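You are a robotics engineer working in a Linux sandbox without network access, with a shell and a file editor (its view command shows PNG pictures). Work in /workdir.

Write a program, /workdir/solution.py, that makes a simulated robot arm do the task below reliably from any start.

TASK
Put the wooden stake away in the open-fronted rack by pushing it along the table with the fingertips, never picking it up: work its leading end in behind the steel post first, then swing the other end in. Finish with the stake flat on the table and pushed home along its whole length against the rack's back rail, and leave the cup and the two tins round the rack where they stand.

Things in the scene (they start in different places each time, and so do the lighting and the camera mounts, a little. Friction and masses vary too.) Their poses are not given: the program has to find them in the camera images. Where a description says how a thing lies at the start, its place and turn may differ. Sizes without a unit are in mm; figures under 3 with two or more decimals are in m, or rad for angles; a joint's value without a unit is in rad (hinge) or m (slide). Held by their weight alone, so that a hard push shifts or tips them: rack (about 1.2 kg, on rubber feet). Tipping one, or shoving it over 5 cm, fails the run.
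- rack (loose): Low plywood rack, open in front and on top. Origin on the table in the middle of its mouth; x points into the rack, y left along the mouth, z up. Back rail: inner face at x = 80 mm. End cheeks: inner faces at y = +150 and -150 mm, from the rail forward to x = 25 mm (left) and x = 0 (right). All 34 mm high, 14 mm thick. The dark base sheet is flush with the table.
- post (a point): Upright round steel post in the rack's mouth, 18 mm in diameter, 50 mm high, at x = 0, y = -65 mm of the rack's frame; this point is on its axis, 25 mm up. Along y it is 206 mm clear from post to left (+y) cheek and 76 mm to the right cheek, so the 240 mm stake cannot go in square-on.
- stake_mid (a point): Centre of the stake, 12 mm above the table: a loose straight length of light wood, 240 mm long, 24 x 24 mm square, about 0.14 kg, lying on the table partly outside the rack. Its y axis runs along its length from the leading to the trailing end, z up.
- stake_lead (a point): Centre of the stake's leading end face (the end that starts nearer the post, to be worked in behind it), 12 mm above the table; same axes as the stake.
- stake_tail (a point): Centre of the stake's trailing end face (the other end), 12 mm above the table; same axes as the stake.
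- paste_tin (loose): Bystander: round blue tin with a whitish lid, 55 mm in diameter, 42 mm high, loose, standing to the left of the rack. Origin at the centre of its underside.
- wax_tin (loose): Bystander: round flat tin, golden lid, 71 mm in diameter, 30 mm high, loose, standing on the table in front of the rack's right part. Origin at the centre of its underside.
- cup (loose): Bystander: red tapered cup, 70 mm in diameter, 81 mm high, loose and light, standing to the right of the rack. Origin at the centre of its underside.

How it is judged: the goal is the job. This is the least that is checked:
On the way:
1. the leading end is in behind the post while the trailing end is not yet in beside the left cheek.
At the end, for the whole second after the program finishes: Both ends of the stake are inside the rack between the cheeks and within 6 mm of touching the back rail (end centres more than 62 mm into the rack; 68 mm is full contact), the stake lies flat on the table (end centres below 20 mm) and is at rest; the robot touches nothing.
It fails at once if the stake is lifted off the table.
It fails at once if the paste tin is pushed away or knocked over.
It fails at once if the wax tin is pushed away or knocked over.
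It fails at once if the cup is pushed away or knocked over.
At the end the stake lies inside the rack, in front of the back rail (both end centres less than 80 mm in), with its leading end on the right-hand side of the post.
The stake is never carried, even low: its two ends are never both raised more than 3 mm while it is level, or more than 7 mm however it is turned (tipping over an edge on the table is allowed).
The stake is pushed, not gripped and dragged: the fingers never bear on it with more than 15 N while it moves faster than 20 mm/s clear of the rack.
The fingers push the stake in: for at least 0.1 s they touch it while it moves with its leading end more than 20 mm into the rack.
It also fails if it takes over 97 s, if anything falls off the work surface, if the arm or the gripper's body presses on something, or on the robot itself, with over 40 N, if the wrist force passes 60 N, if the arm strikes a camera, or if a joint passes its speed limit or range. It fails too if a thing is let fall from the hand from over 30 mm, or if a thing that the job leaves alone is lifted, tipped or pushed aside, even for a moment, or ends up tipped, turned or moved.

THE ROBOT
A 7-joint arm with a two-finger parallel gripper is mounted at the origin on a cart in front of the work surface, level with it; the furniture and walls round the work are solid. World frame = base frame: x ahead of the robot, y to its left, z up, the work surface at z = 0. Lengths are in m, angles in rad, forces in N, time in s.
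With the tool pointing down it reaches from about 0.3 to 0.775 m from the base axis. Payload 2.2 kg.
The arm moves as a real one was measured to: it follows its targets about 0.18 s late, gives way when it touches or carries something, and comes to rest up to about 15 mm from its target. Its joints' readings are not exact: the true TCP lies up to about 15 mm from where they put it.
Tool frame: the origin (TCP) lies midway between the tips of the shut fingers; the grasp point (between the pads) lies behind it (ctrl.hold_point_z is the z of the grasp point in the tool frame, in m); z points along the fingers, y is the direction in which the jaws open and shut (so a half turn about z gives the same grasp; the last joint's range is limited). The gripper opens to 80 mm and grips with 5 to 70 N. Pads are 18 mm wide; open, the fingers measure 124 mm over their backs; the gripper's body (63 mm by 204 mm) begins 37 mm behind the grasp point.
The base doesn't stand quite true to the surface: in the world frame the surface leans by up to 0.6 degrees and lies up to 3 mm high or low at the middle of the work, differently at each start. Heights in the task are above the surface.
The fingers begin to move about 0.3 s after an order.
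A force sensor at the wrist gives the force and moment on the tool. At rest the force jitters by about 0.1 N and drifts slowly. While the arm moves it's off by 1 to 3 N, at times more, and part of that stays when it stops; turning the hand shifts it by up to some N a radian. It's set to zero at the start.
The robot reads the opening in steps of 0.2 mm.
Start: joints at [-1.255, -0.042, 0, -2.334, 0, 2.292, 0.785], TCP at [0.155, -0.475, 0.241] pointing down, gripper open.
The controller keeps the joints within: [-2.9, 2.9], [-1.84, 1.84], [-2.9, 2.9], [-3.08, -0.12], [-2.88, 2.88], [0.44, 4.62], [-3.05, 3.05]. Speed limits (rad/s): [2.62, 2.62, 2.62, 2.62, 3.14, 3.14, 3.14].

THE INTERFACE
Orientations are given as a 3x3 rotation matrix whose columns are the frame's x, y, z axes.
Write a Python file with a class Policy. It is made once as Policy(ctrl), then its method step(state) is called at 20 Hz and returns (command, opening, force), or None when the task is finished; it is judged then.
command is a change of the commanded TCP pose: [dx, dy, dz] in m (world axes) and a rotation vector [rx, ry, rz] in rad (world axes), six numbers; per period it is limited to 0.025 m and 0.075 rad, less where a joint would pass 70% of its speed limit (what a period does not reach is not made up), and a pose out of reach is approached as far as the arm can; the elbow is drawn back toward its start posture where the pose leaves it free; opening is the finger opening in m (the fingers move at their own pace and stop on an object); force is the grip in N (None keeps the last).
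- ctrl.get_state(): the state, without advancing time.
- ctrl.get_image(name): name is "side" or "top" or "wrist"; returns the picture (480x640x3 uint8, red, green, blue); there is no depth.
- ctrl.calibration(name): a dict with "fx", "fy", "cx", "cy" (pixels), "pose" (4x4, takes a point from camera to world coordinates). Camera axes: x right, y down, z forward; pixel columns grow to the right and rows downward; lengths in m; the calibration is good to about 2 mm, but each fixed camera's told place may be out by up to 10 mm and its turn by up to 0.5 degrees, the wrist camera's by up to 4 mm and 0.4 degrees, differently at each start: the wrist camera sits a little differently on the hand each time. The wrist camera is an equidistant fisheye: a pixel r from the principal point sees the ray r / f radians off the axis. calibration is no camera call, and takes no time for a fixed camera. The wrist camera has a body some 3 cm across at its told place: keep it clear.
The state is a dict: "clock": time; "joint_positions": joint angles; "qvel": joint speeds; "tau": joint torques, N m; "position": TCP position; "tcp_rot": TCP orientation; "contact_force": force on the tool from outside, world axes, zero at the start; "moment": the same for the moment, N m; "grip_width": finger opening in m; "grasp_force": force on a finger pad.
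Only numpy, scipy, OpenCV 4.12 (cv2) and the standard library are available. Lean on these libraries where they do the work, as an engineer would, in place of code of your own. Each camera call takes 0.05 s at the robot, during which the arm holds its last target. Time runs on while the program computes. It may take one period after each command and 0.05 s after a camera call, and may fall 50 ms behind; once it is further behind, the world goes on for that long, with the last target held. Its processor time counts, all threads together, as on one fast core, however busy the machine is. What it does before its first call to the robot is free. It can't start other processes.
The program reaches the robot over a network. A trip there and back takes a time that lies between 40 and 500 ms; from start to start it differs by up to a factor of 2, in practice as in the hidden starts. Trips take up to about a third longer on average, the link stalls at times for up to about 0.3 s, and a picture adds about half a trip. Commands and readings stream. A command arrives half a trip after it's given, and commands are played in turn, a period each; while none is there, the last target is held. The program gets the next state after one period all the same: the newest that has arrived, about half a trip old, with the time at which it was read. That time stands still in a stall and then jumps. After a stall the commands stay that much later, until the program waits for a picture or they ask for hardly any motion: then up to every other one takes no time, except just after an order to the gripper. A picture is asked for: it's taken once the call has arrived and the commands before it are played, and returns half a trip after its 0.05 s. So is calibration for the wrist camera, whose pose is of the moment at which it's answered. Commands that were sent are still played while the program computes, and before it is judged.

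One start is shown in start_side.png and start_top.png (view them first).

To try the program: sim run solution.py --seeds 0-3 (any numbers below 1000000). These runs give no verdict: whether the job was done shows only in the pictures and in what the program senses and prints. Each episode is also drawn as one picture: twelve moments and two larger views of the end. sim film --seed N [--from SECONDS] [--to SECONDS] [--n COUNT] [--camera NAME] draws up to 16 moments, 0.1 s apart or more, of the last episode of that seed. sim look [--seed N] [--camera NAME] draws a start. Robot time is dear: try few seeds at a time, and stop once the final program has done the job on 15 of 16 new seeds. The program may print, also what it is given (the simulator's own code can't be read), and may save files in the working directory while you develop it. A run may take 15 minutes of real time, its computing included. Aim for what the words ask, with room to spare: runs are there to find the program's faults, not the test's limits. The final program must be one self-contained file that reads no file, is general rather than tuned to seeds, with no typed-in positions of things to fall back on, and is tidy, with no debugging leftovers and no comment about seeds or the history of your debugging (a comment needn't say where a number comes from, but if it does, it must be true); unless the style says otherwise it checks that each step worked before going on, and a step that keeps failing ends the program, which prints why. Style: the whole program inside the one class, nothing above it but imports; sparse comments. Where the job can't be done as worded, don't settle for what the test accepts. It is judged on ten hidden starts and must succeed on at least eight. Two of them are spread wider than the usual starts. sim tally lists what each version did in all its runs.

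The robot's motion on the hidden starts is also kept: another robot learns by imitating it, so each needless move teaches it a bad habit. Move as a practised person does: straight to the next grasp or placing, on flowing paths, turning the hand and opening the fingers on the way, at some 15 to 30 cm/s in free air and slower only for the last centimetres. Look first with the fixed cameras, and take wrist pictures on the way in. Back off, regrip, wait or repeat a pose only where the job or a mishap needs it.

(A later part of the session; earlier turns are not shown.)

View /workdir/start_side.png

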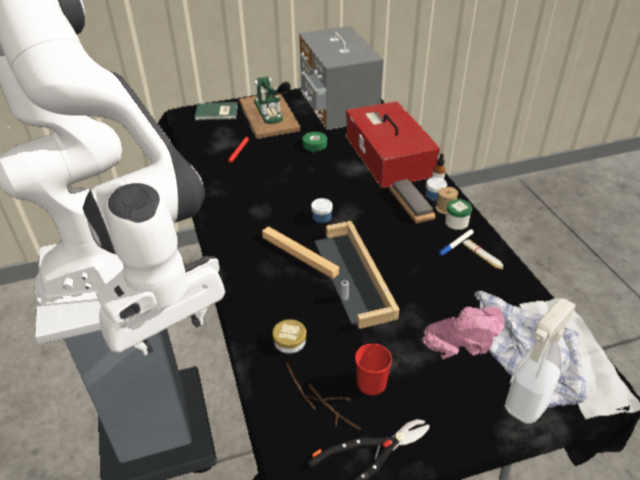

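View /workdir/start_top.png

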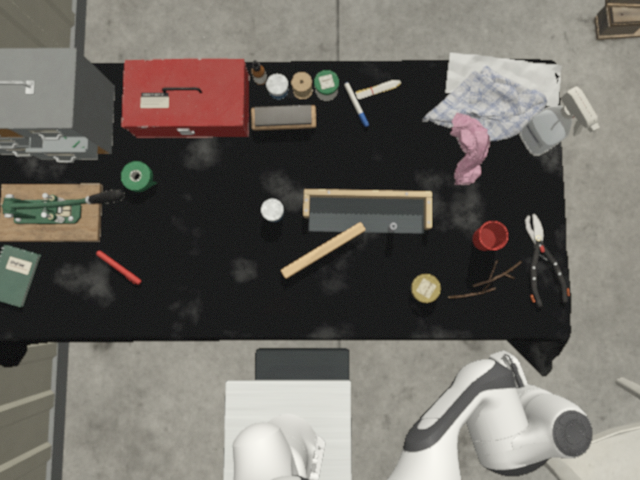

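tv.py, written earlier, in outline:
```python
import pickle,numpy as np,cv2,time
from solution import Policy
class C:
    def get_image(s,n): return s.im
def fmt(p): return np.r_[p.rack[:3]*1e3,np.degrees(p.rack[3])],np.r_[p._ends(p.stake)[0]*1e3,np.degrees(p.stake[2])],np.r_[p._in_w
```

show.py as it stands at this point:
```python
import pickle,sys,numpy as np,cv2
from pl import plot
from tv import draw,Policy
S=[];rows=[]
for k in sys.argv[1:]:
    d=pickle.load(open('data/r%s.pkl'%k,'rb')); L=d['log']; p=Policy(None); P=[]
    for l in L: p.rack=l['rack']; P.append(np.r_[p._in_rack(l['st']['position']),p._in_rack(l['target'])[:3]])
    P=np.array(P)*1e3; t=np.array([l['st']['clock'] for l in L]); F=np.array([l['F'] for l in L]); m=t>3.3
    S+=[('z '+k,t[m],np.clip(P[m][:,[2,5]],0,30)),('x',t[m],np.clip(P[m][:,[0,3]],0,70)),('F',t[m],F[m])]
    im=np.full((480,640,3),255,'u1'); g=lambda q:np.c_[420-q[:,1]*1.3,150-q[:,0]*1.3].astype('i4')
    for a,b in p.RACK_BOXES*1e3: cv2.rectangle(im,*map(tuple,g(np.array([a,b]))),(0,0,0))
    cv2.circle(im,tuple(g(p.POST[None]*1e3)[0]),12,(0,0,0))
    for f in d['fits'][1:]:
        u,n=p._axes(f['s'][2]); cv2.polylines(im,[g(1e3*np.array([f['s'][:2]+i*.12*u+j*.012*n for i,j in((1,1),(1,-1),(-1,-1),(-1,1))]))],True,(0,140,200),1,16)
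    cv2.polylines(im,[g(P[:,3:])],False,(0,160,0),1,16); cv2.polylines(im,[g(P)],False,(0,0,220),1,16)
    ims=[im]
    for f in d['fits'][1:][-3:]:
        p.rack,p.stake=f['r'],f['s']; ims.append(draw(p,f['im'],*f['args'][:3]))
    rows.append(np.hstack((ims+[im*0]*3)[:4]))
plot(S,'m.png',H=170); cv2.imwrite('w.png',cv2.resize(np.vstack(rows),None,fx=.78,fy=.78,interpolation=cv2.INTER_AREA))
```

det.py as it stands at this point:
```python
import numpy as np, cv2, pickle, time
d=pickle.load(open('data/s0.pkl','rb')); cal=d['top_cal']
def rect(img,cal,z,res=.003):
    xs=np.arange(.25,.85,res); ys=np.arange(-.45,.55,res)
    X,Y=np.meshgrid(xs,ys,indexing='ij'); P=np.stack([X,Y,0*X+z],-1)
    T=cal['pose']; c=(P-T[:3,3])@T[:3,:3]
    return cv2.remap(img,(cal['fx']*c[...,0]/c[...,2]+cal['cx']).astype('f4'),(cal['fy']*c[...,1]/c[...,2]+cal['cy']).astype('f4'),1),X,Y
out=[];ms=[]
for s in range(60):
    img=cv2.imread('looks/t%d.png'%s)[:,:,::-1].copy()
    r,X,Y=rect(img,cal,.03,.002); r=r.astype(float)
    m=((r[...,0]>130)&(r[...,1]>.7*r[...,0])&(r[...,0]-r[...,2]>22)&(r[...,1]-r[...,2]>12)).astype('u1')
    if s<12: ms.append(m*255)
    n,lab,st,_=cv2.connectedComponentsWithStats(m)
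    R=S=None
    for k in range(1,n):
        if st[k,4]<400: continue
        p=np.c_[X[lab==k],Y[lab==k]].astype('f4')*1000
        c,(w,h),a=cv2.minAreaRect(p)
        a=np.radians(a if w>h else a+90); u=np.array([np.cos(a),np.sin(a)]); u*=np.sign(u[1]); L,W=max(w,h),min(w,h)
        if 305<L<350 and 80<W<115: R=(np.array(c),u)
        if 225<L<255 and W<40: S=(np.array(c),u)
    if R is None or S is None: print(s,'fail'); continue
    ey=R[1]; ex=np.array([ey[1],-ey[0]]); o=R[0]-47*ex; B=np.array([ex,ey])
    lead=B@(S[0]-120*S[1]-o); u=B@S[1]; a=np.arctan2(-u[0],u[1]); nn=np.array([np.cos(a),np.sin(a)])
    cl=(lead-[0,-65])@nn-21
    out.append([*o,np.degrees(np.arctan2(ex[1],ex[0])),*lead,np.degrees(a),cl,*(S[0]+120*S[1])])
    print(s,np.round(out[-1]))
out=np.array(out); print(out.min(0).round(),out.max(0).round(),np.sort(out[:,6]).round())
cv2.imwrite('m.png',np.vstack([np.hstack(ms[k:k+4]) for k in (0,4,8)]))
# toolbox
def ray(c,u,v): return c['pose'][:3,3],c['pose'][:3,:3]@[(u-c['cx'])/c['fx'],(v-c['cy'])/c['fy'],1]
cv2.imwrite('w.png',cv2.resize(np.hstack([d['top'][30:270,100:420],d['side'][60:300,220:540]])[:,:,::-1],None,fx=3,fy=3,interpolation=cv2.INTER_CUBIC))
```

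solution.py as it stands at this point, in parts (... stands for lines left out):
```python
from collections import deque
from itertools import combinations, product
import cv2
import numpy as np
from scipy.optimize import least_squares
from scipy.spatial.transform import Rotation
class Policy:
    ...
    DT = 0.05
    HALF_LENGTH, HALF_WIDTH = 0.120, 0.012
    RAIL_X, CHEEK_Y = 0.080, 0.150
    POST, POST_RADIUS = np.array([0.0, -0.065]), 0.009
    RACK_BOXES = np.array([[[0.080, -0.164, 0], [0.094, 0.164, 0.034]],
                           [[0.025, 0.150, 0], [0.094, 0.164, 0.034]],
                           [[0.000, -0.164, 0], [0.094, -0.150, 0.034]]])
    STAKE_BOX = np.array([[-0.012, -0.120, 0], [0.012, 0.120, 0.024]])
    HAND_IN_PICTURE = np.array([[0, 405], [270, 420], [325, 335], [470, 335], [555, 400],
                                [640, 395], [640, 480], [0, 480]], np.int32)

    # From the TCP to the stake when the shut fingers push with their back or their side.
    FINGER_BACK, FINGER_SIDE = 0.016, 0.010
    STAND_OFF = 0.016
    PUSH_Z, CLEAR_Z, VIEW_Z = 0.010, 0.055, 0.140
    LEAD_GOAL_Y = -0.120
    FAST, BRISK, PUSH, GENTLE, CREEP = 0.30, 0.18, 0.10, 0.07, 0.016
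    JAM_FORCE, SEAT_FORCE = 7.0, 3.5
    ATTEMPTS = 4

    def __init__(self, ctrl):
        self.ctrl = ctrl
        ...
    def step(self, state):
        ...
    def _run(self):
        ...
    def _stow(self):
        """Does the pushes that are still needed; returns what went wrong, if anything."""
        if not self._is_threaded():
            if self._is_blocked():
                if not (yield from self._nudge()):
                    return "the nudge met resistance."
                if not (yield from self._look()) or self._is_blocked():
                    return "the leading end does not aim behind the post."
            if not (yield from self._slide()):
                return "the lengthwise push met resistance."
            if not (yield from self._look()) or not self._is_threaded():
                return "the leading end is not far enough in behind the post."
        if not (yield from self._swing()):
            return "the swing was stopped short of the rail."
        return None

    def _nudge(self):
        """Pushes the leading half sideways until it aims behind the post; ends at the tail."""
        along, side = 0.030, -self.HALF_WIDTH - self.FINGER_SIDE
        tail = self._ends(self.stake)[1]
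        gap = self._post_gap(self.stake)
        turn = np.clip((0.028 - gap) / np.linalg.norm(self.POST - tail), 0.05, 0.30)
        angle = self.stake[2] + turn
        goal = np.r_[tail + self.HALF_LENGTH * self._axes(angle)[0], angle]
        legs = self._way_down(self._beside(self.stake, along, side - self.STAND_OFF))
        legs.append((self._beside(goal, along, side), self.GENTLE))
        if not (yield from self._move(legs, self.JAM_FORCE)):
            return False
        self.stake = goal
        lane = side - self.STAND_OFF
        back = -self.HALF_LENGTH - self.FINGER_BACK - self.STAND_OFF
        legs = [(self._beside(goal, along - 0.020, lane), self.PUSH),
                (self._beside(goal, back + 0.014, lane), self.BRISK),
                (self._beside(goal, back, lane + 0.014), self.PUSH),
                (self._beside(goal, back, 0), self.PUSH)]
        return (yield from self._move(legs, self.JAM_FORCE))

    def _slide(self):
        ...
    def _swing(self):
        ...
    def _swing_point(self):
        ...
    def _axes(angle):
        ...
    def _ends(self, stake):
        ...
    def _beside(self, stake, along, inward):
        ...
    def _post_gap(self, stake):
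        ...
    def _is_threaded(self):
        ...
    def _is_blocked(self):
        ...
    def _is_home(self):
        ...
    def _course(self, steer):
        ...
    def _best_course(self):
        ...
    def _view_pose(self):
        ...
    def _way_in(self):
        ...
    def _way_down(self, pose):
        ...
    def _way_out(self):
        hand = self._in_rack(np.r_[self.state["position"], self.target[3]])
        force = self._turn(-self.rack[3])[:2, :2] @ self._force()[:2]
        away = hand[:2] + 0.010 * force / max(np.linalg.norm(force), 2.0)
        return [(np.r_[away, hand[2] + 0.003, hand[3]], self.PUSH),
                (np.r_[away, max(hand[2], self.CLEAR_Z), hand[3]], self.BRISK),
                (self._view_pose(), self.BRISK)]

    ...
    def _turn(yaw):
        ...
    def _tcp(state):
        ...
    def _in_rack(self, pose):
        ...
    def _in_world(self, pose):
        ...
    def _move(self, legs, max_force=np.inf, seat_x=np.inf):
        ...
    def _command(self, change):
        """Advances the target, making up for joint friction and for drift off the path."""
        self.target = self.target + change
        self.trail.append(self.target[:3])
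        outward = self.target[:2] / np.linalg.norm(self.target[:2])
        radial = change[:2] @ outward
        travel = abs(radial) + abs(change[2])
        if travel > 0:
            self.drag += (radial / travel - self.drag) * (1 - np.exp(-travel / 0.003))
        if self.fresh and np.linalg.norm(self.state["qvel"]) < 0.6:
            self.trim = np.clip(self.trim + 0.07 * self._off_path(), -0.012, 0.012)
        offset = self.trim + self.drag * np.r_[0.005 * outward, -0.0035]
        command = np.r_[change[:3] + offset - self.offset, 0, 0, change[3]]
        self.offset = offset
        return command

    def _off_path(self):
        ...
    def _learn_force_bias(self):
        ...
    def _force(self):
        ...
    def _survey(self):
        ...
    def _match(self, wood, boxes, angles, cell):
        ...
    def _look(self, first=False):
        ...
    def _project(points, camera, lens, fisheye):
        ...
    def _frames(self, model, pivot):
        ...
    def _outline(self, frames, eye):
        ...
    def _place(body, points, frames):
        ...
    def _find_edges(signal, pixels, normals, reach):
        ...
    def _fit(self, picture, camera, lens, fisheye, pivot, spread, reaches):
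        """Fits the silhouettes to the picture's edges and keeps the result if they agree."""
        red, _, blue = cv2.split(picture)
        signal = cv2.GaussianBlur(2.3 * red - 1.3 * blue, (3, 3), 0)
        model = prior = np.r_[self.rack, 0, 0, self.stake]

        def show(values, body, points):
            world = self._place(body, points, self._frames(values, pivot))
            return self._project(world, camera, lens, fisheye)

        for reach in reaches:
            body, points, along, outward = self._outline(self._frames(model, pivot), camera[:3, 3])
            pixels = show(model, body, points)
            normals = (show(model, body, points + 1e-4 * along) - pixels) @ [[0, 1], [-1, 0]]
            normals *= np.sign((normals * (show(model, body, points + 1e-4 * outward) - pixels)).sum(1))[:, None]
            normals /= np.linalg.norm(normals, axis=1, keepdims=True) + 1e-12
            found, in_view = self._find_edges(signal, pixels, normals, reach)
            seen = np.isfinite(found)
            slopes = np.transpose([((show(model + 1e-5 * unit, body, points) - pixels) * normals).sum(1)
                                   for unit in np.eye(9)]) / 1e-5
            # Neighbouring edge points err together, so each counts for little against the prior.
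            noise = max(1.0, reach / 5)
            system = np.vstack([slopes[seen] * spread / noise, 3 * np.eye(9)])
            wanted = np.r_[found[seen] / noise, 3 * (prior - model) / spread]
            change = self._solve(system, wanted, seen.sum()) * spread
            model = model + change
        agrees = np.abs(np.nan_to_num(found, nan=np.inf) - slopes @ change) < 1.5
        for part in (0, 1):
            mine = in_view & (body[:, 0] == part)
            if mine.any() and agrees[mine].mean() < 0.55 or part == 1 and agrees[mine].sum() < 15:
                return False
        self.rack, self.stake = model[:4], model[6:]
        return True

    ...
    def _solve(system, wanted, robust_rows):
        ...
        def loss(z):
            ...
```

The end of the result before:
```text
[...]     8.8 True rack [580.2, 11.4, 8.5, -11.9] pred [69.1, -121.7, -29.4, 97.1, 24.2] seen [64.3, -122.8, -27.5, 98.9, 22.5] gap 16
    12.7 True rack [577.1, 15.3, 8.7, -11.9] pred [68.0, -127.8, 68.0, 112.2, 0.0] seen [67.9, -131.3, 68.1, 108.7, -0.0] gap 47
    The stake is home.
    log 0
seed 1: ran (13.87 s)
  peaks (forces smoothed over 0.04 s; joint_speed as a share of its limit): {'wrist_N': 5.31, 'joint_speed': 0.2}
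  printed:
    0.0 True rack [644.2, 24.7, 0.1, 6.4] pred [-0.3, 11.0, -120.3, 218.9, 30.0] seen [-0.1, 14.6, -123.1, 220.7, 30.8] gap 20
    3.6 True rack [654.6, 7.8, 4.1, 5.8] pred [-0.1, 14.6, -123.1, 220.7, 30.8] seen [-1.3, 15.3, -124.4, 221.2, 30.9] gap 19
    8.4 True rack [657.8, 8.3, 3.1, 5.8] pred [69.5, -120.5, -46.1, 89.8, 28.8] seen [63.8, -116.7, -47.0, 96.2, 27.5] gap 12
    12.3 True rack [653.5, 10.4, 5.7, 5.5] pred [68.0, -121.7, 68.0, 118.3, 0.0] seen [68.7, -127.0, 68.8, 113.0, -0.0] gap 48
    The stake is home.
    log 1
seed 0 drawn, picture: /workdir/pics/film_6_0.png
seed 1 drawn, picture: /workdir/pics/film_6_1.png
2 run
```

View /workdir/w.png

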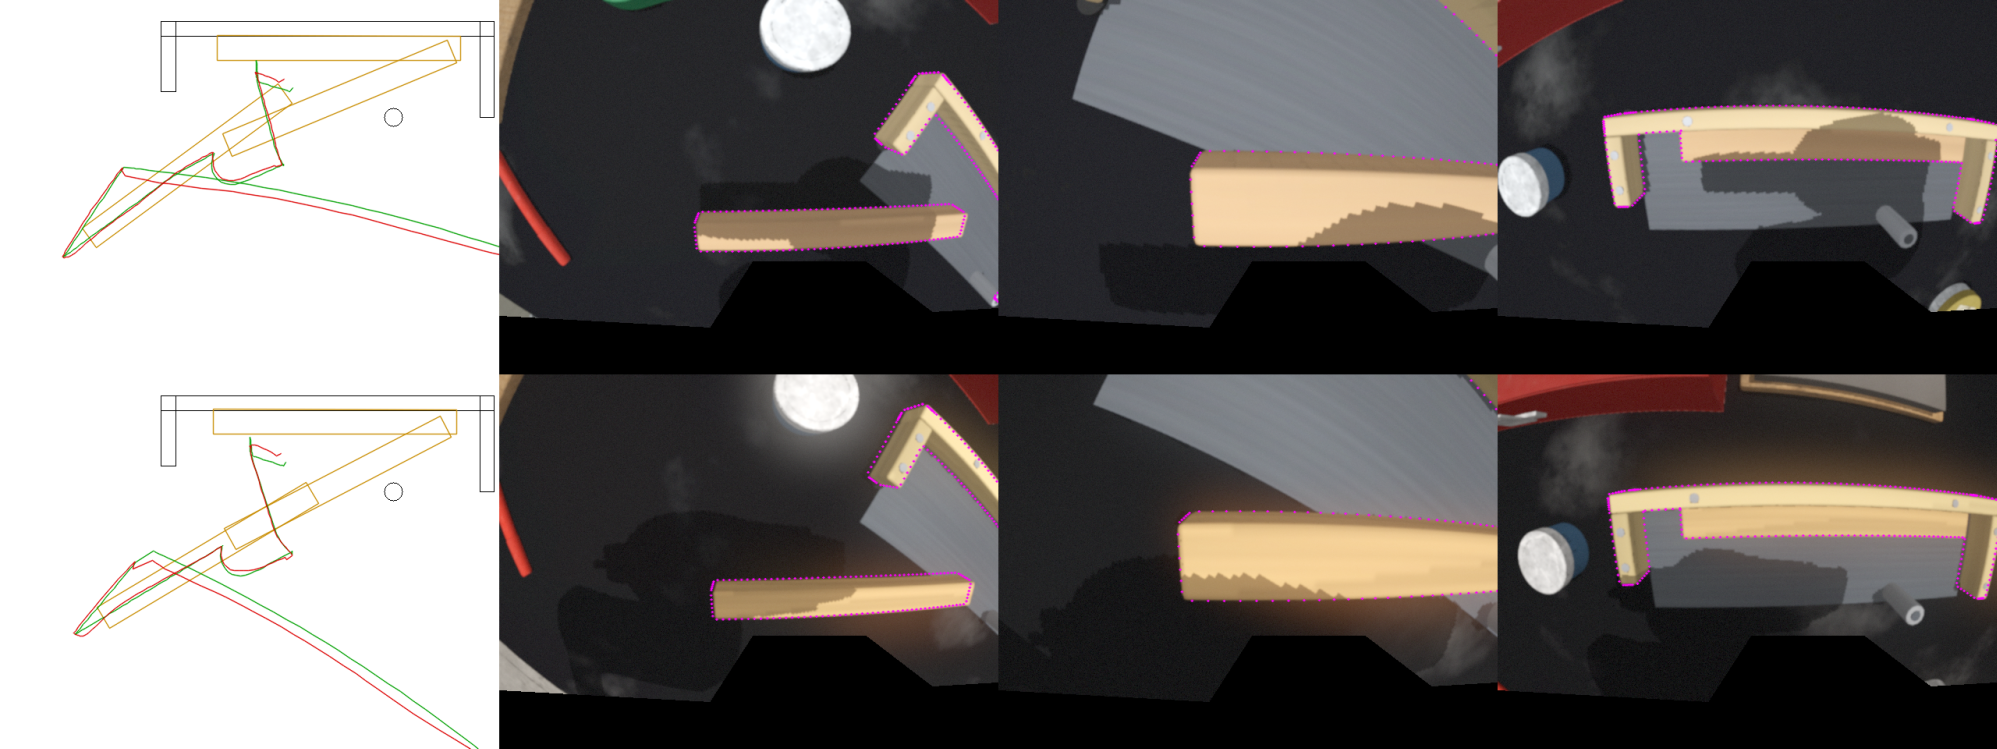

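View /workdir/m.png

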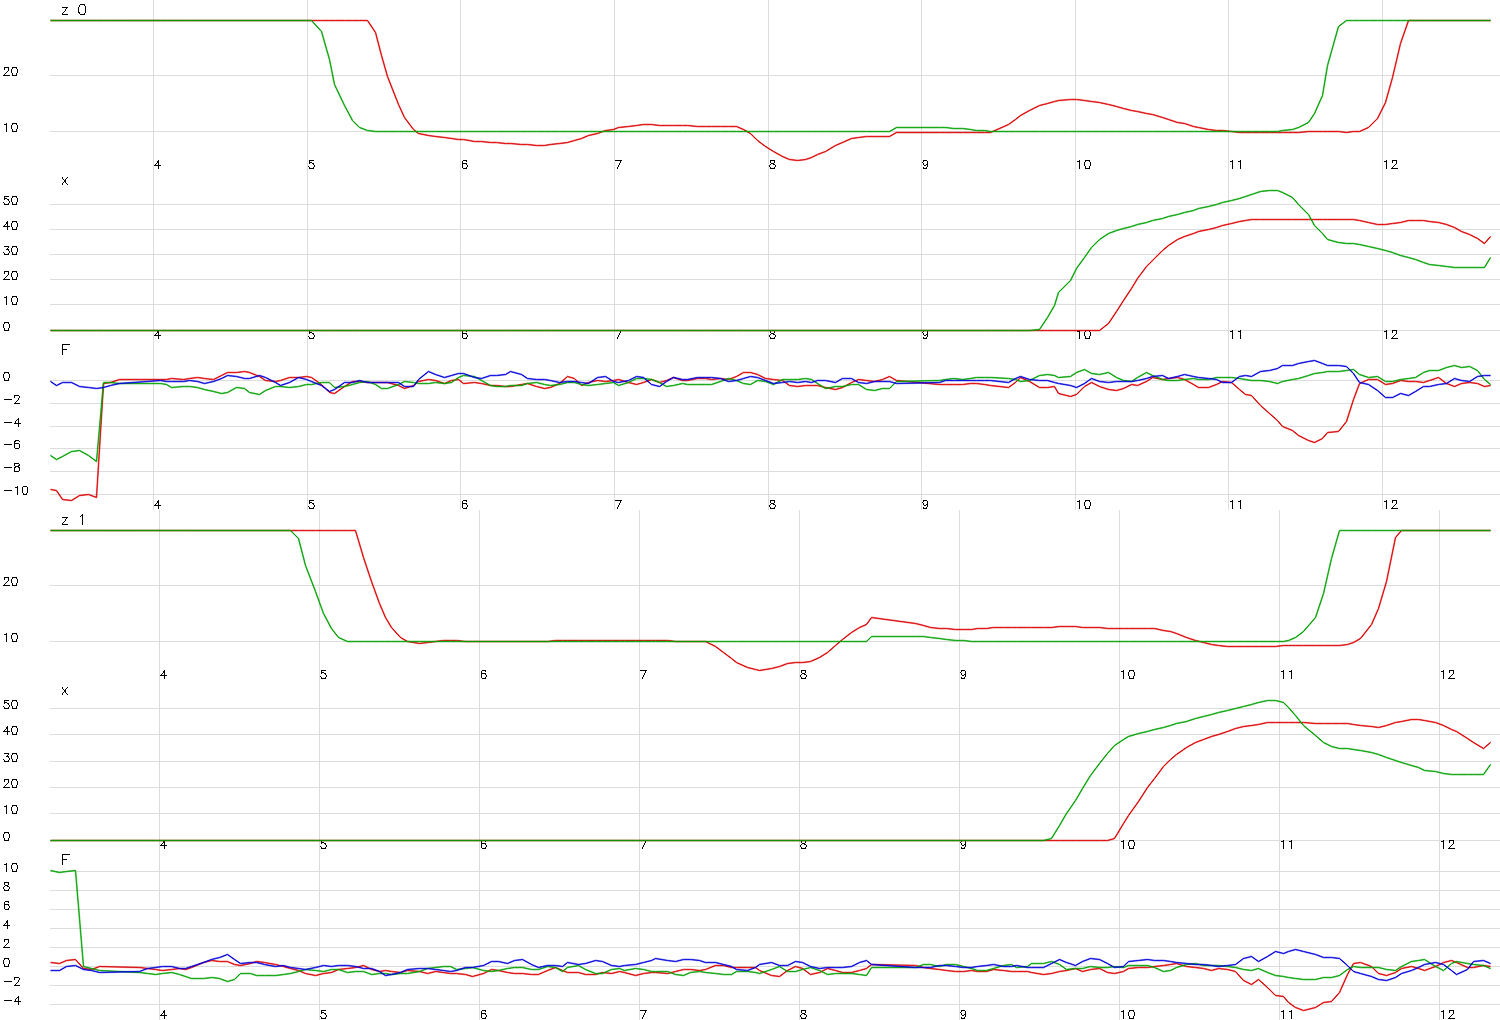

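```bash
cd /workdir; python3 - <<'E'
s=open('solution.py').read()
s=s.replace("away = hand[:2] + 0.010 * force","away = hand[:2] + 0.018 * force")
s=s.replace("LEAD_GOAL_Y = -0.120","LEAD_GOAL_Y = -0.118").replace("7.0, 3.5","7.0, 3.0")
open('solution.py','w').write(s)
E
cat solution.py devtail.py > dev.py; sim run dev.py --seeds 5,11,13,20; python3 show.py 2 3 4 5; sim tally
```

View /workdir/w.png

View /workdir/m.png

```text
seed 5: ran (19.33 s)
  peaks (forces smoothed over 0.04 s; joint_speed as a share of its limit): {'wrist_N': 5.37, 'joint_speed': 0.19}
  printed:
    0.0 True rack [488.5, -18.3, 0.1, -6.4] pred [-19.8, 7.8, -117.5, 227.1, 24.0] seen [-19.5, 6.6, -119.6, 224.7, 24.7] gap -9
    3.4 True rack [496.6, -24.6, 2.3, -7.0] pred [-19.5, 6.6, -119.6, 224.7, 24.7] seen [-20.8, 6.6, -120.1, 225.1, 24.4] gap -10
    7.5 True rack [496.6, -24.5, 1.5, -7.0] pred [5.0, 20.4, -120.1, 225.1, 31.4] seen [1.0, 20.6, -117.7, 229.2, 29.6] gap 22
    11.2 False rack [496.6, -24.5, 1.5, -7.0] pred [69.4, -119.8, -40.8, 93.5, 27.3] seen [69.4, -119.8, -40.8, 93.5, 27.3] gap 15
    11.6 False rack [496.6, -24.5, 1.5, -7.0] pred [69.4, -119.8, -40.8, 93.5, 27.3] seen [69.4, -119.8, -40.8, 93.5, 27.3] gap 15
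    Looking again: the leading end is not far enough in behind the post.
    13.1 True rack [496.1, -21.1, 3.3, -7.1] pred [69.4, -119.8, -40.8, 93.5, 27.3] seen [68.7, -127.4, -33.2, 89.9, 25.1] gap 15
    17.8 True rack [496.2, -22.0, 1.8, -7.1] pred [68.0, -132.4, 68.0, 107.6, 0.0] seen [68.7, -130.6, 68.5, 109.4, 0.0] gap 48
    The stake is home.
    log 4
seed 11: ran (17.29 s)
  peaks (forces smoothed over 0.04 s; joint_speed as a share of its limit): {'wrist_N': 4.87, 'joint_speed': 0.19}
  printed:
    0.0 True rack [582.7, -69.9, 0.1, -10.9] pred [-14.6, 25.6, -123.5, 239.5, 27.0] seen [-13.7, 29.1, -120.0, 244.3, 26.3] gap 8
    3.4 True rack [594.7, -78.0, 2.0, -12.1] pred [-13.7, 29.1, -120.0, 244.3, 26.3] seen [-14.1, 30.2, -119.8, 245.7, 26.1] gap 8
    8.5 False rack [594.7, -78.0, 2.0, -12.1] pred [66.6, -119.5, -55.0, 87.4, 30.5] seen [66.6, -119.5, -55.0, 87.4, 30.5] gap 9
    9.0 False rack [594.7, -78.0, 2.0, -12.1] pred [66.6, -119.5, -55.0, 87.4, 30.5] seen [66.6, -119.5, -55.0, 87.4, 30.5] gap 9
    Looking again: the leading end is not far enough in behind the post.
    10.5 True rack [596.0, -76.1, 4.9, -11.8] pred [66.6, -119.5, -55.0, 87.4, 30.5] seen [69.5, -123.2, -46.8, 86.7, 29.0] gap 12
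    15.7 True rack [595.9, -75.5, 2.2, -11.8] pred [68.0, -128.2, 68.0, 111.8, 0.0] seen [67.5, -126.9, 68.4, 113.1, -0.2] gap 47
    The stake is home.
    log 3
seed 13: ran (20.06 s)
  peaks (forces smoothed over 0.04 s; joint_speed as a share of its limit): {'wrist_N': 6.23, 'joint_speed': 0.23}
  printed:
    0.0 True rack [633.9, 46.7, 0.2, -6.6] pred [-21.9, 27.7, -119.6, 247.0, 24.0] seen [-20.8, 30.6, -118.4, 249.9, 24.0] gap -1
    3.6 True rack [630.9, 33.7, 6.6, -7.2] pred [-20.8, 30.6, -118.4, 249.9, 24.0] seen [-21.3, 29.7, -118.1, 249.3, 23.8] gap -2
    7.6 True rack [630.7, 33.7, 6.8, -7.2] pred [-1.9, 39.3, -118.1, 249.3, 29.0] seen [-14.2, 34.4, -123.0, 248.3, 27.0] gap 11
    11.6 False rack [630.7, 33.7, 6.8, -7.2] pred [63.4, -118.0, -45.5, 95.9, 27.0] seen [63.4, -118.0, -45.5, 95.9, 27.0] gap 11
    11.9 False rack [630.7, 33.7, 6.8, -7.2] pred [63.4, -118.0, -45.5, 95.9, 27.0] seen [63.4, -118.0, -45.5, 95.9, 27.0] gap 11
    Looking again: the leading end is not far enough in behind the post.
    13.4 True rack [629.4, 35.8, 9.3, -7.5] pred [63.4, -118.0, -45.5, 95.9, 27.0] seen [61.9, -125.6, -44.5, 89.5, 26.3] gap 8
    18.4 True rack [629.4, 35.5, 4.9, -7.4] pred [68.0, -130.6, 68.0, 109.4, 0.0] seen [68.3, -125.2, 68.7, 114.8, -0.1] gap 47
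    The stake is home.
    log 5
seed 20: ran (16.7 s)
  peaks (forces smoothed over 0.04 s; joint_speed as a share of its limit): {'wrist_N': 5.16, 'joint_speed': 0.18}
  printed:
    0.0 True rack [598.9, -170.8, 0.2, -1.2] pred [19.5, 10.7, -131.5, 197.3, 39.0] seen [17.8, 15.1, -138.7, 197.0, 40.7] gap 45
    3.0 True rack [601.7, -169.7, 6.9, -2.7] pred [17.8, 15.1, -138.7, 197.0, 40.7] seen [17.4, 12.8, -138.3, 195.5, 40.4] gap 43
    7.9 False rack [601.7, -169.7, 6.9, -2.7] pred [69.4, -119.9, -42.6, 92.3, 27.8] seen [69.4, -119.9, -42.6, 92.3, 27.8] gap 15
    8.4 False rack [601.7, -169.7, 6.9, -2.7] pred [69.4, -119.9, -42.6, 92.3, 27.8] seen [69.4, -119.9, -42.6, 92.3, 27.8] gap 15
    Looking again: the leading end is not far enough in behind the post.
    10.1 True rack [602.1, -165.2, 10.7, -2.4] pred [69.4, -119.9, -42.6, 92.3, 27.8] seen [69.2, -125.9, -36.7, 89.5, 26.2] gap 14
    15.1 True rack [602.3, -165.5, 10.3, -2.5] pred [68.0, -130.9, 68.0, 109.1, 0.0] seen [67.9, -130.9, 68.4, 109.1, -0.1] gap 47
    The stake is home.
    log 2
seed 5 drawn, picture: /workdir/pics/film_10_5.png
seed 11 drawn, picture: /workdir/pics/film_10_11.png
seed 13 drawn, picture: /workdir/pics/film_10_13.png
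seed 20 drawn, picture: /workdir/pics/film_10_20.png
4 run
version 1, cap.py: 2 runs, on seeds 0-1; peak wrist force 0 N, highest fall 0 mm, largest shift of a thing to be left alone 0 mm
version 2, exp1.py: 2 runs, on seeds 0-1; peak wrist force 2 N, highest fall 0 mm, largest shift of a thing to be left alone 0 mm
version 3, dev.py: 2 runs, on seeds 0-1; peak wrist force 6 N, highest fall 0 mm, largest shift of a thing to be left alone 0 mm
version 4, dev.py: 4 runs, on seeds 5,11,13,20; peak wrist force 6 N, highest fall 0 mm, largest shift of a thing to be left alone 0 mm
The program as it stands hasn't run.
```

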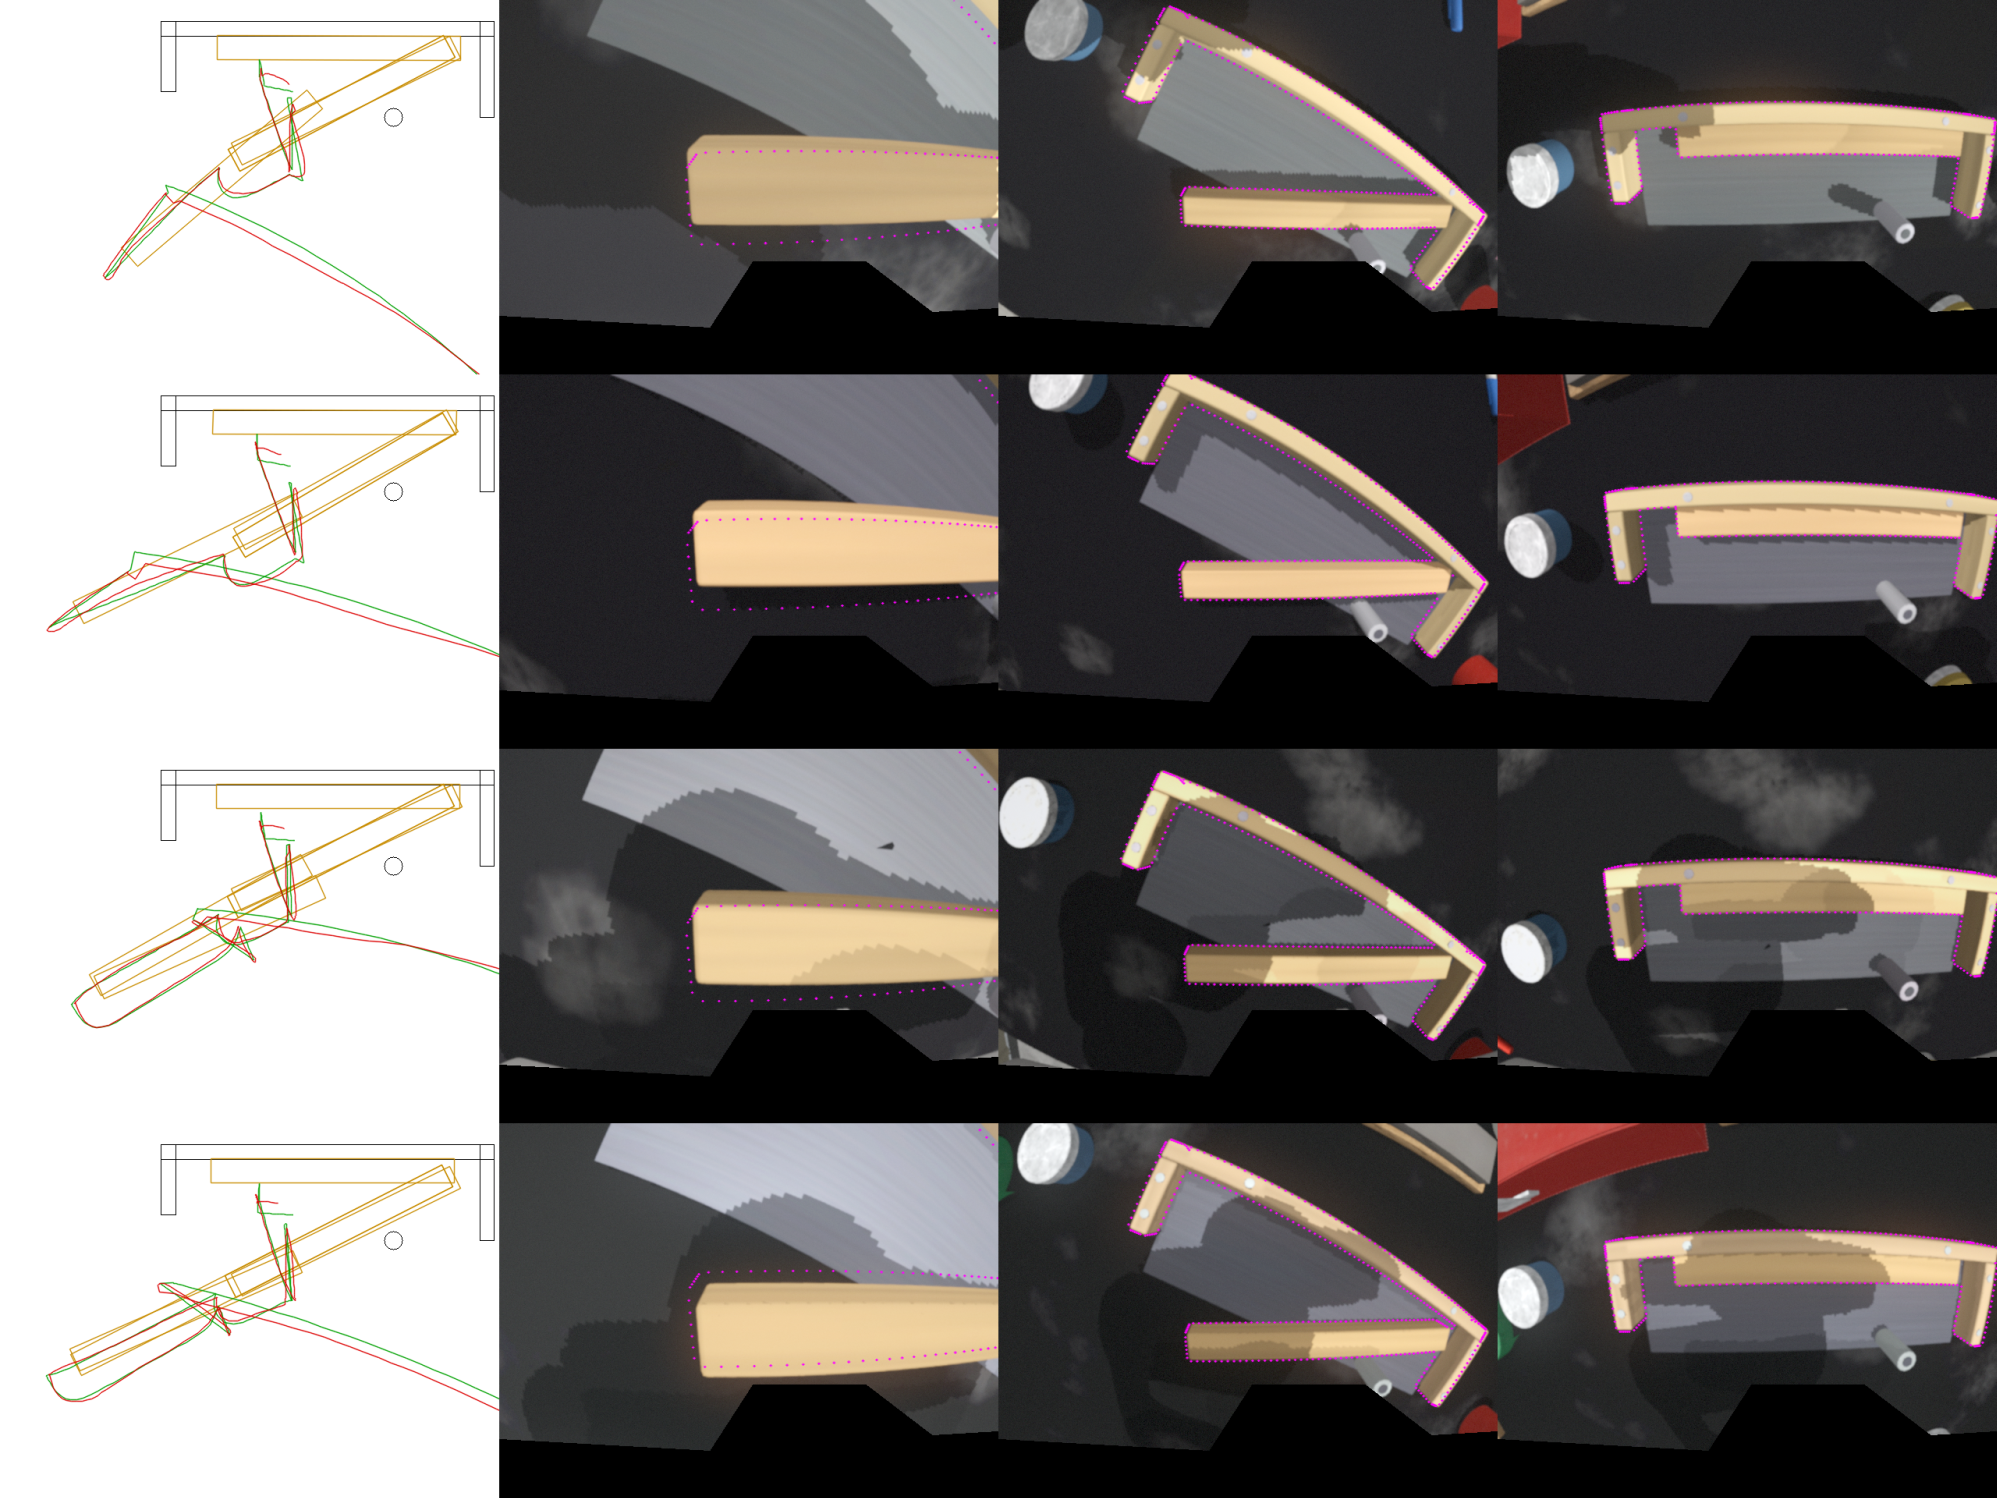

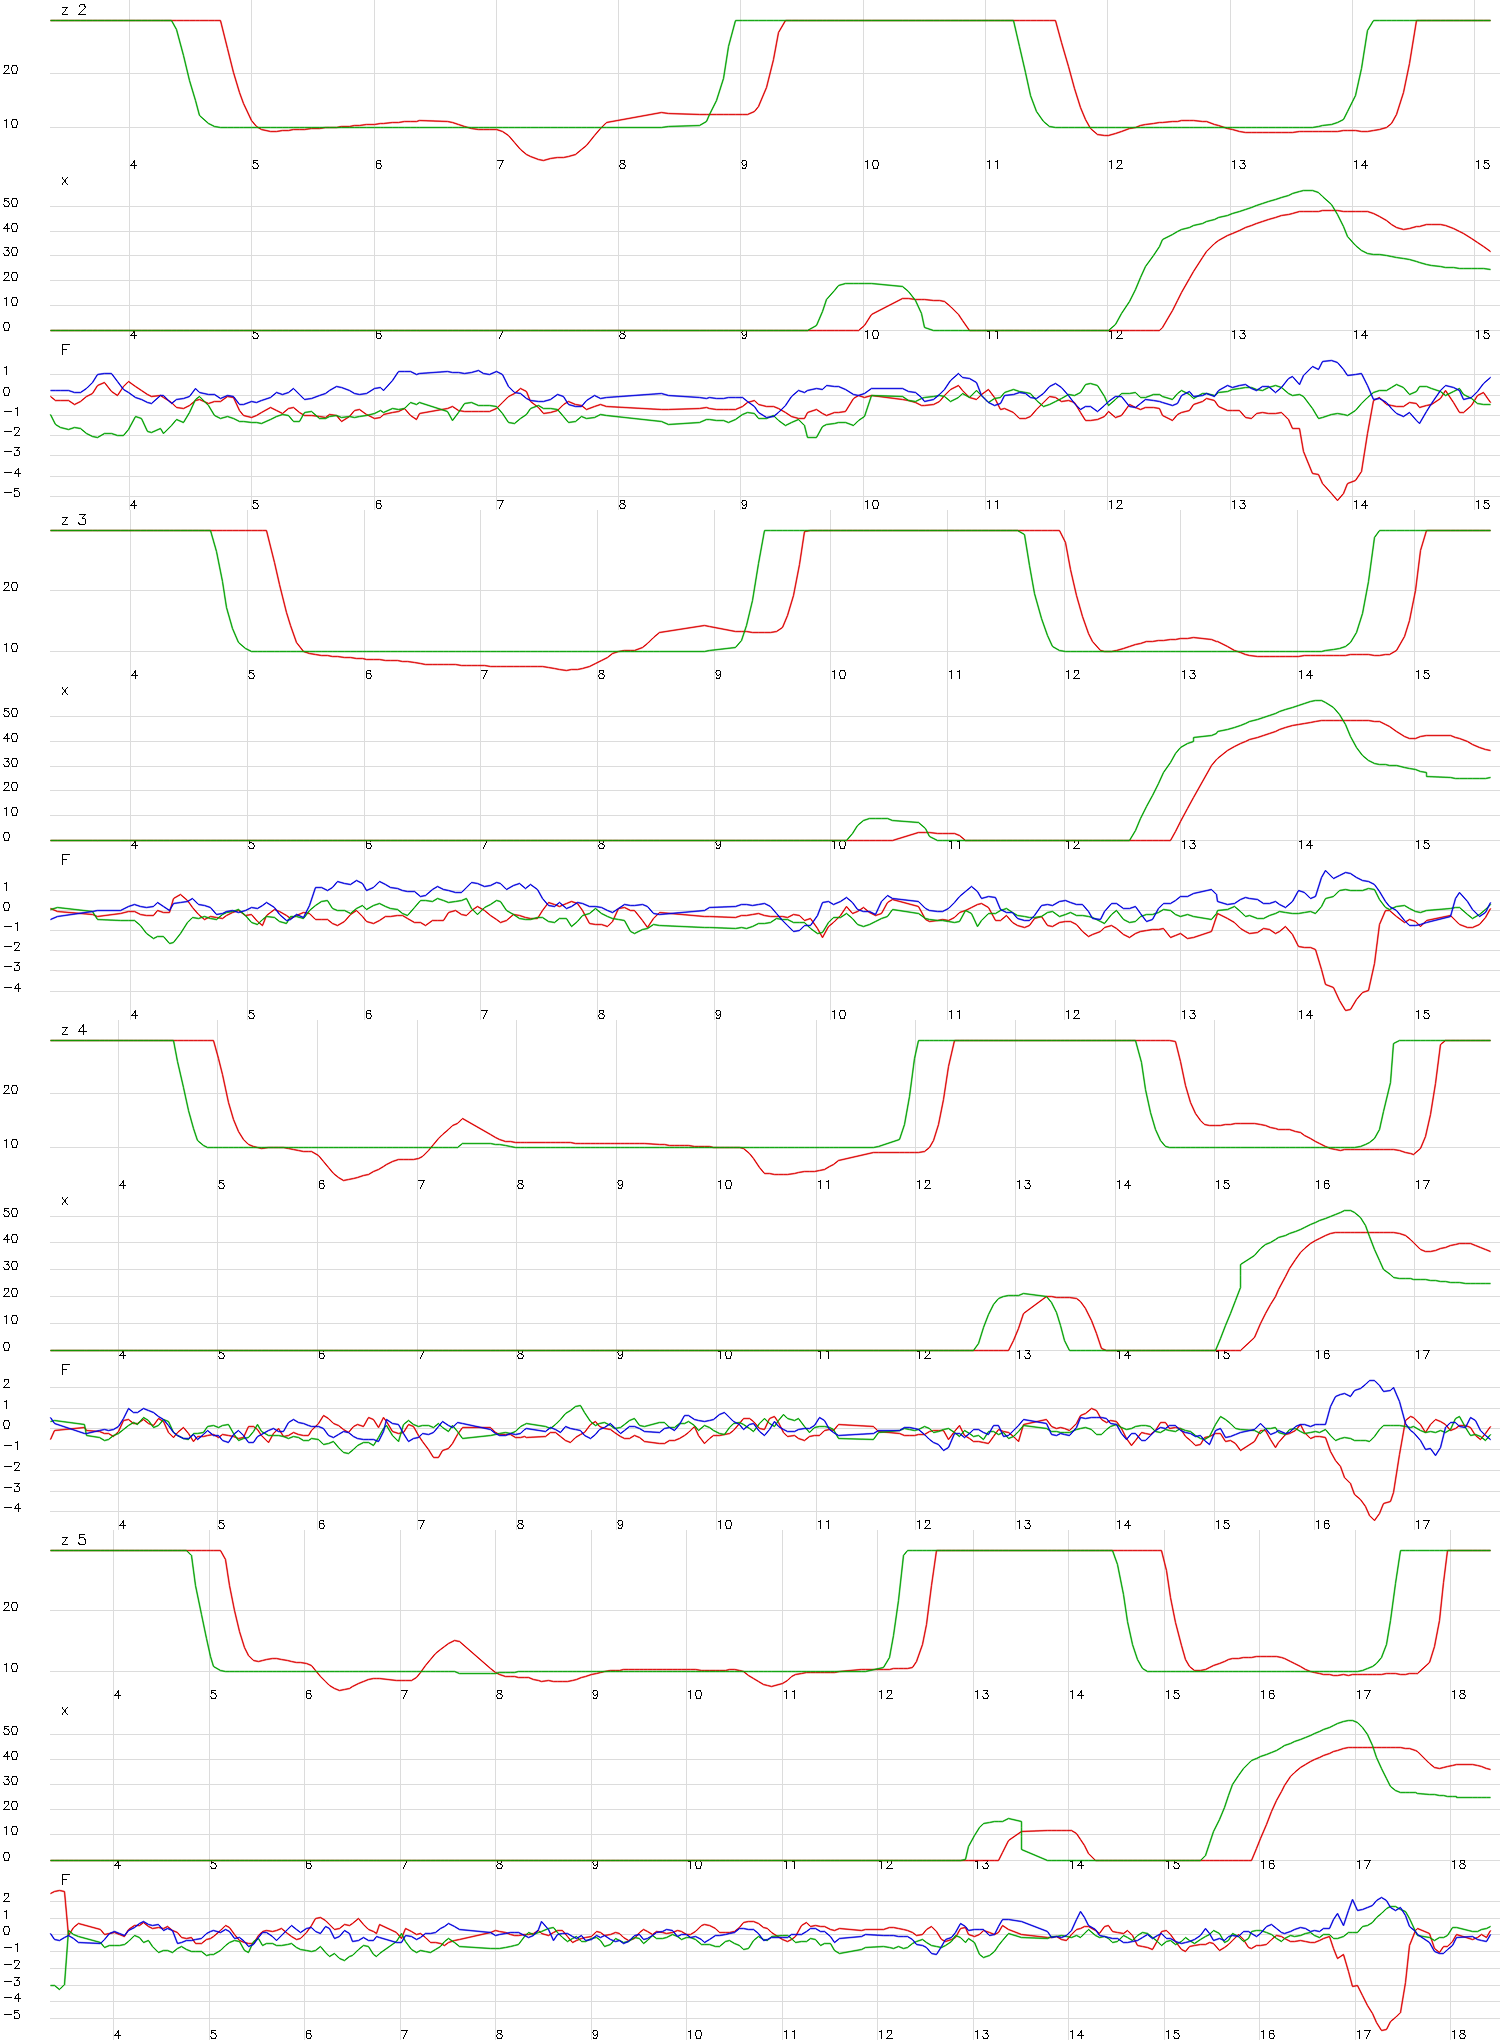

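```bash
cd /workdir; python3 - <<'E'
s=open('solution.py').read()
def rep(a,b):
    global s
    assert s.count(a)==1,a
    s=s.replace(a,b)
rep('''            seen = np.isfinite(found)
''','''            rack_points = body[:, 0] == 0
            if (in_view & rack_points).sum() < 30:
                in_view &= ~rack_points
            seen = in_view & np.isfinite(found)
''')
rep('''        for part in (0, 1):
            mine = in_view & (body[:, 0] == part)
            if mine.any() and agrees[mine].mean() < 0.55 or part == 1 and agrees[mine].sum() < 15:
                return False
''','''        on_rack, on_stake = agrees[in_view & rack_points], agrees[in_view & ~rack_points]
        if on_rack.sum() < 0.55 * len(on_rack) or on_stake.sum() < max(15, 0.55 * len(on_stake)):
            return False
''')
rep("FINGER_BACK, FINGER_SIDE = 0.016, 0.010","FINGER_BACK, FINGER_SIDE = 0.020, 0.010")
rep("PUSH_Z, CLEAR_Z, VIEW_Z = 0.010","PUSH_Z, CLEAR_Z, VIEW_Z = 0.011")
rep("-0.0035]","-0.004]")
rep('''                if not (yield from self._look()) or self._is_blocked():
                    return "the leading end does not aim behind the post."
''','''                if not (yield from self._look()):
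                    return "the stake was not seen after the nudge."
                if self._is_blocked():
                    return "the leading end does not aim behind the post."
''')
rep('''            if not (yield from self._look()) or not self._is_threaded():
''','''            if not (yield from self._look()):
                return "the stake was not seen after the lengthwise push."
            if not self._is_threaded():
''')
rep("(0.028 - gap)","(0.030 - gap)")
rep("legs.append((self._beside(goal, along, side), self.GENTLE))","legs.append((self._beside(goal, along, side + 0.003), self.GENTLE))")
rep('''        if self.fresh and np.linalg.norm(self.state["qvel"]) < 0.6:
''','''        slow, free = np.linalg.norm(self.state["qvel"]) < 0.6, np.linalg.norm(self._force()) < 2.5
        if self.fresh and slow and free:
''')
open('solution.py','w').write(s)
E
cat > tf.py <<'E'
import pickle,sys,numpy as np
from solution import Policy
np.set_printoptions(precision=1,suppress=True,linewidth=150)
p=Policy(None)
for k in sys.argv[1:]:
  for f in pickle.load(open('data/r%s.pkl'%k,'rb'))['fits'][2:]:
    import cv2
    pic=f['im'].astype('f4'); cv2.fillPoly(pic,[p.HAND_IN_PICTURE],(np.nan,)*3); p.rack,p.stake=f['r0'],f['s0']
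    ok=p._fit(pic,*f['args']); print(k,round(f['t'],1),f['ok'],ok,(p.rack-f['r0'])[:3]*1e3,np.r_[p._ends(p.stake)]*1e3)
E
python3 tf.py 0 1 2 3 4 5
cat > tb.py <<'E'
import pickle,numpy as np,cv2
from tv import *
d=pickle.load(open('data/s0.pkl','rb'))
def ray(c,u,v): r=c['pose'][:3,:3]@[(u-c['cx'])/c['fx'],(v-c['cy'])/c['fy'],1]; return c['pose'][:3,3],r/np.linalg.norm(r)
def tri(a,b):
    A=sum(np.eye(3)-np.outer(r,r) for o,r in (a,b)); return np.linalg.solve(A,sum((np.eye(3)-np.outer(r,r))@o for o,r in (a,b)))*1e3
print('top corner',tri(ray(d['top_cal'],100+452/3,30+302/3),ray(d['side_cal'],220+(1458-960)/3,60+295/3)),'bottom',tri(ray(d['top_cal'],100+465/3,30+333/3),ray(d['side_cal'],220+(1455-960)/3,60+380/3)))
c=C();p=Policy(c);p.lens={'top':d['top_cal']};out=[]
for s in range(60):
    c.im=cv2.imread('looks/t%d.png'%s)[:,:,::-1].copy(); p._survey(); i=c.im.astype(int)
    m=((i[...,0]>60)&(i[...,0]>2*i[...,1])).astype('u1'); n,lab,st,_=cv2.connectedComponentsWithStats(m); k=1+st[1:,4].argmax(); v,u=np.nonzero(lab==k); j=(u+v).argmax()
    o,r=ray(d['top_cal'],u[j],v[j]); q=o-r*o[2]/r[2]; cam=p._in_world(np.array([.046+.0707,.085,0,0]))
    out.append(np.r_[s,(q[:2]-cam[:2])*1e3,(p.rack[:2]-q[:2])*1e3+[800,110]])
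out=np.array(out); print(out[np.argsort(np.maximum(out[:,1],out[:,2]))][:6], out.min(0),out.max(0))
E
python3 tb.py
```

```text
0 8.8 True True [ 0.   0.  -0.8] [  65.9 -122.9  -25.7   98.9]
0 12.7 True True [-3.1  3.9  0.2] [  67.9 -131.3   68.1  108.7]
1 8.4 True True [-0.   0.1 -1.1] [  66.8 -116.8  -43.8   96.2]
1 12.3 True True [-4.2  2.1  2.6] [  68.7 -127.    68.8  113. ]
2 7.9 False True [ 0.   0.1 -0.8] [  69.1 -115.1  -38.6   99.4]
2 8.4 False True [ 0.1  0.  -0.1] [  70.8 -119.8  -36.7   94.8]
2 10.1 True True [0.4 4.5 3.8] [  69.2 -125.9  -36.7   89.5]
2 15.1 True True [ 0.3 -0.3 -0.4] [  67.9 -130.9   68.4  109.1]
3 8.5 False True [ 0.1  0.1 -1.3] [  68.6 -115.9  -49.6   92.9]
3 9.0 False True [ 0.1 -0.  -0.8] [  70.2 -119.4  -47.8   89.5]
3 10.5 True True [1.3 1.9 2.9] [  69.5 -123.2  -46.8   86.7]
3 15.7 True True [-0.1  0.6 -2.7] [  67.5 -126.9   68.4  113.1]
4 7.5 True True [-0.   0.1 -0.8] [   1.    20.6 -117.7  229.2]
4 11.2 False True [ 0.   0.  -0.7] [  66.7 -119.8  -36.3   97. ]
4 11.6 False True [ 0.  -0.  -0.4] [  67.8 -122.3  -35.    94.6]
4 13.1 True True [-0.5  3.4  1.8] [  68.7 -127.4  -33.2   89.9]
4 17.8 True True [ 0.1 -1.  -1.5] [  68.6 -130.6   68.5  109.4]
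5 7.6 True True [-0.2 -0.   0.2] [ -14.2   34.4 -123.   248.3]
5 11.6 False True [-0.1 -0.1 -0.1] [  58.1 -121.8  -48.4   93.3]
5 11.9 False True [-0.1 -0.1 -0.1] [  58.2 -122.6  -48.1   92.6]
5 13.4 True True [-1.3  2.1  2.5] [  61.9 -125.6  -44.5   89.5]
5 18.4 True True [ 0.  -0.3 -4.4] [  68.3 -125.2   68.7  114.8]
top corner [786.9 105.1 104.6] bottom [790.6 108.    6. ]
[[ 26.   28.5  28.4 658.2  -7.9]
 [  1.   37.3   6.3 657.9   4.5]
 [ 55.   31.3  40.4 643.7  -2.8]
 [ 13.   46.2   4.5 629.8  31.6]
 [ 53.   33.8  47.1 658.5 -33.2]
 [ 23.   50.7   8.2 618.3  40.9]] [   0.    20.7  -50.9  493.6 -207.2] [ 59.  186.3 243.1 658.5  74.4]
```

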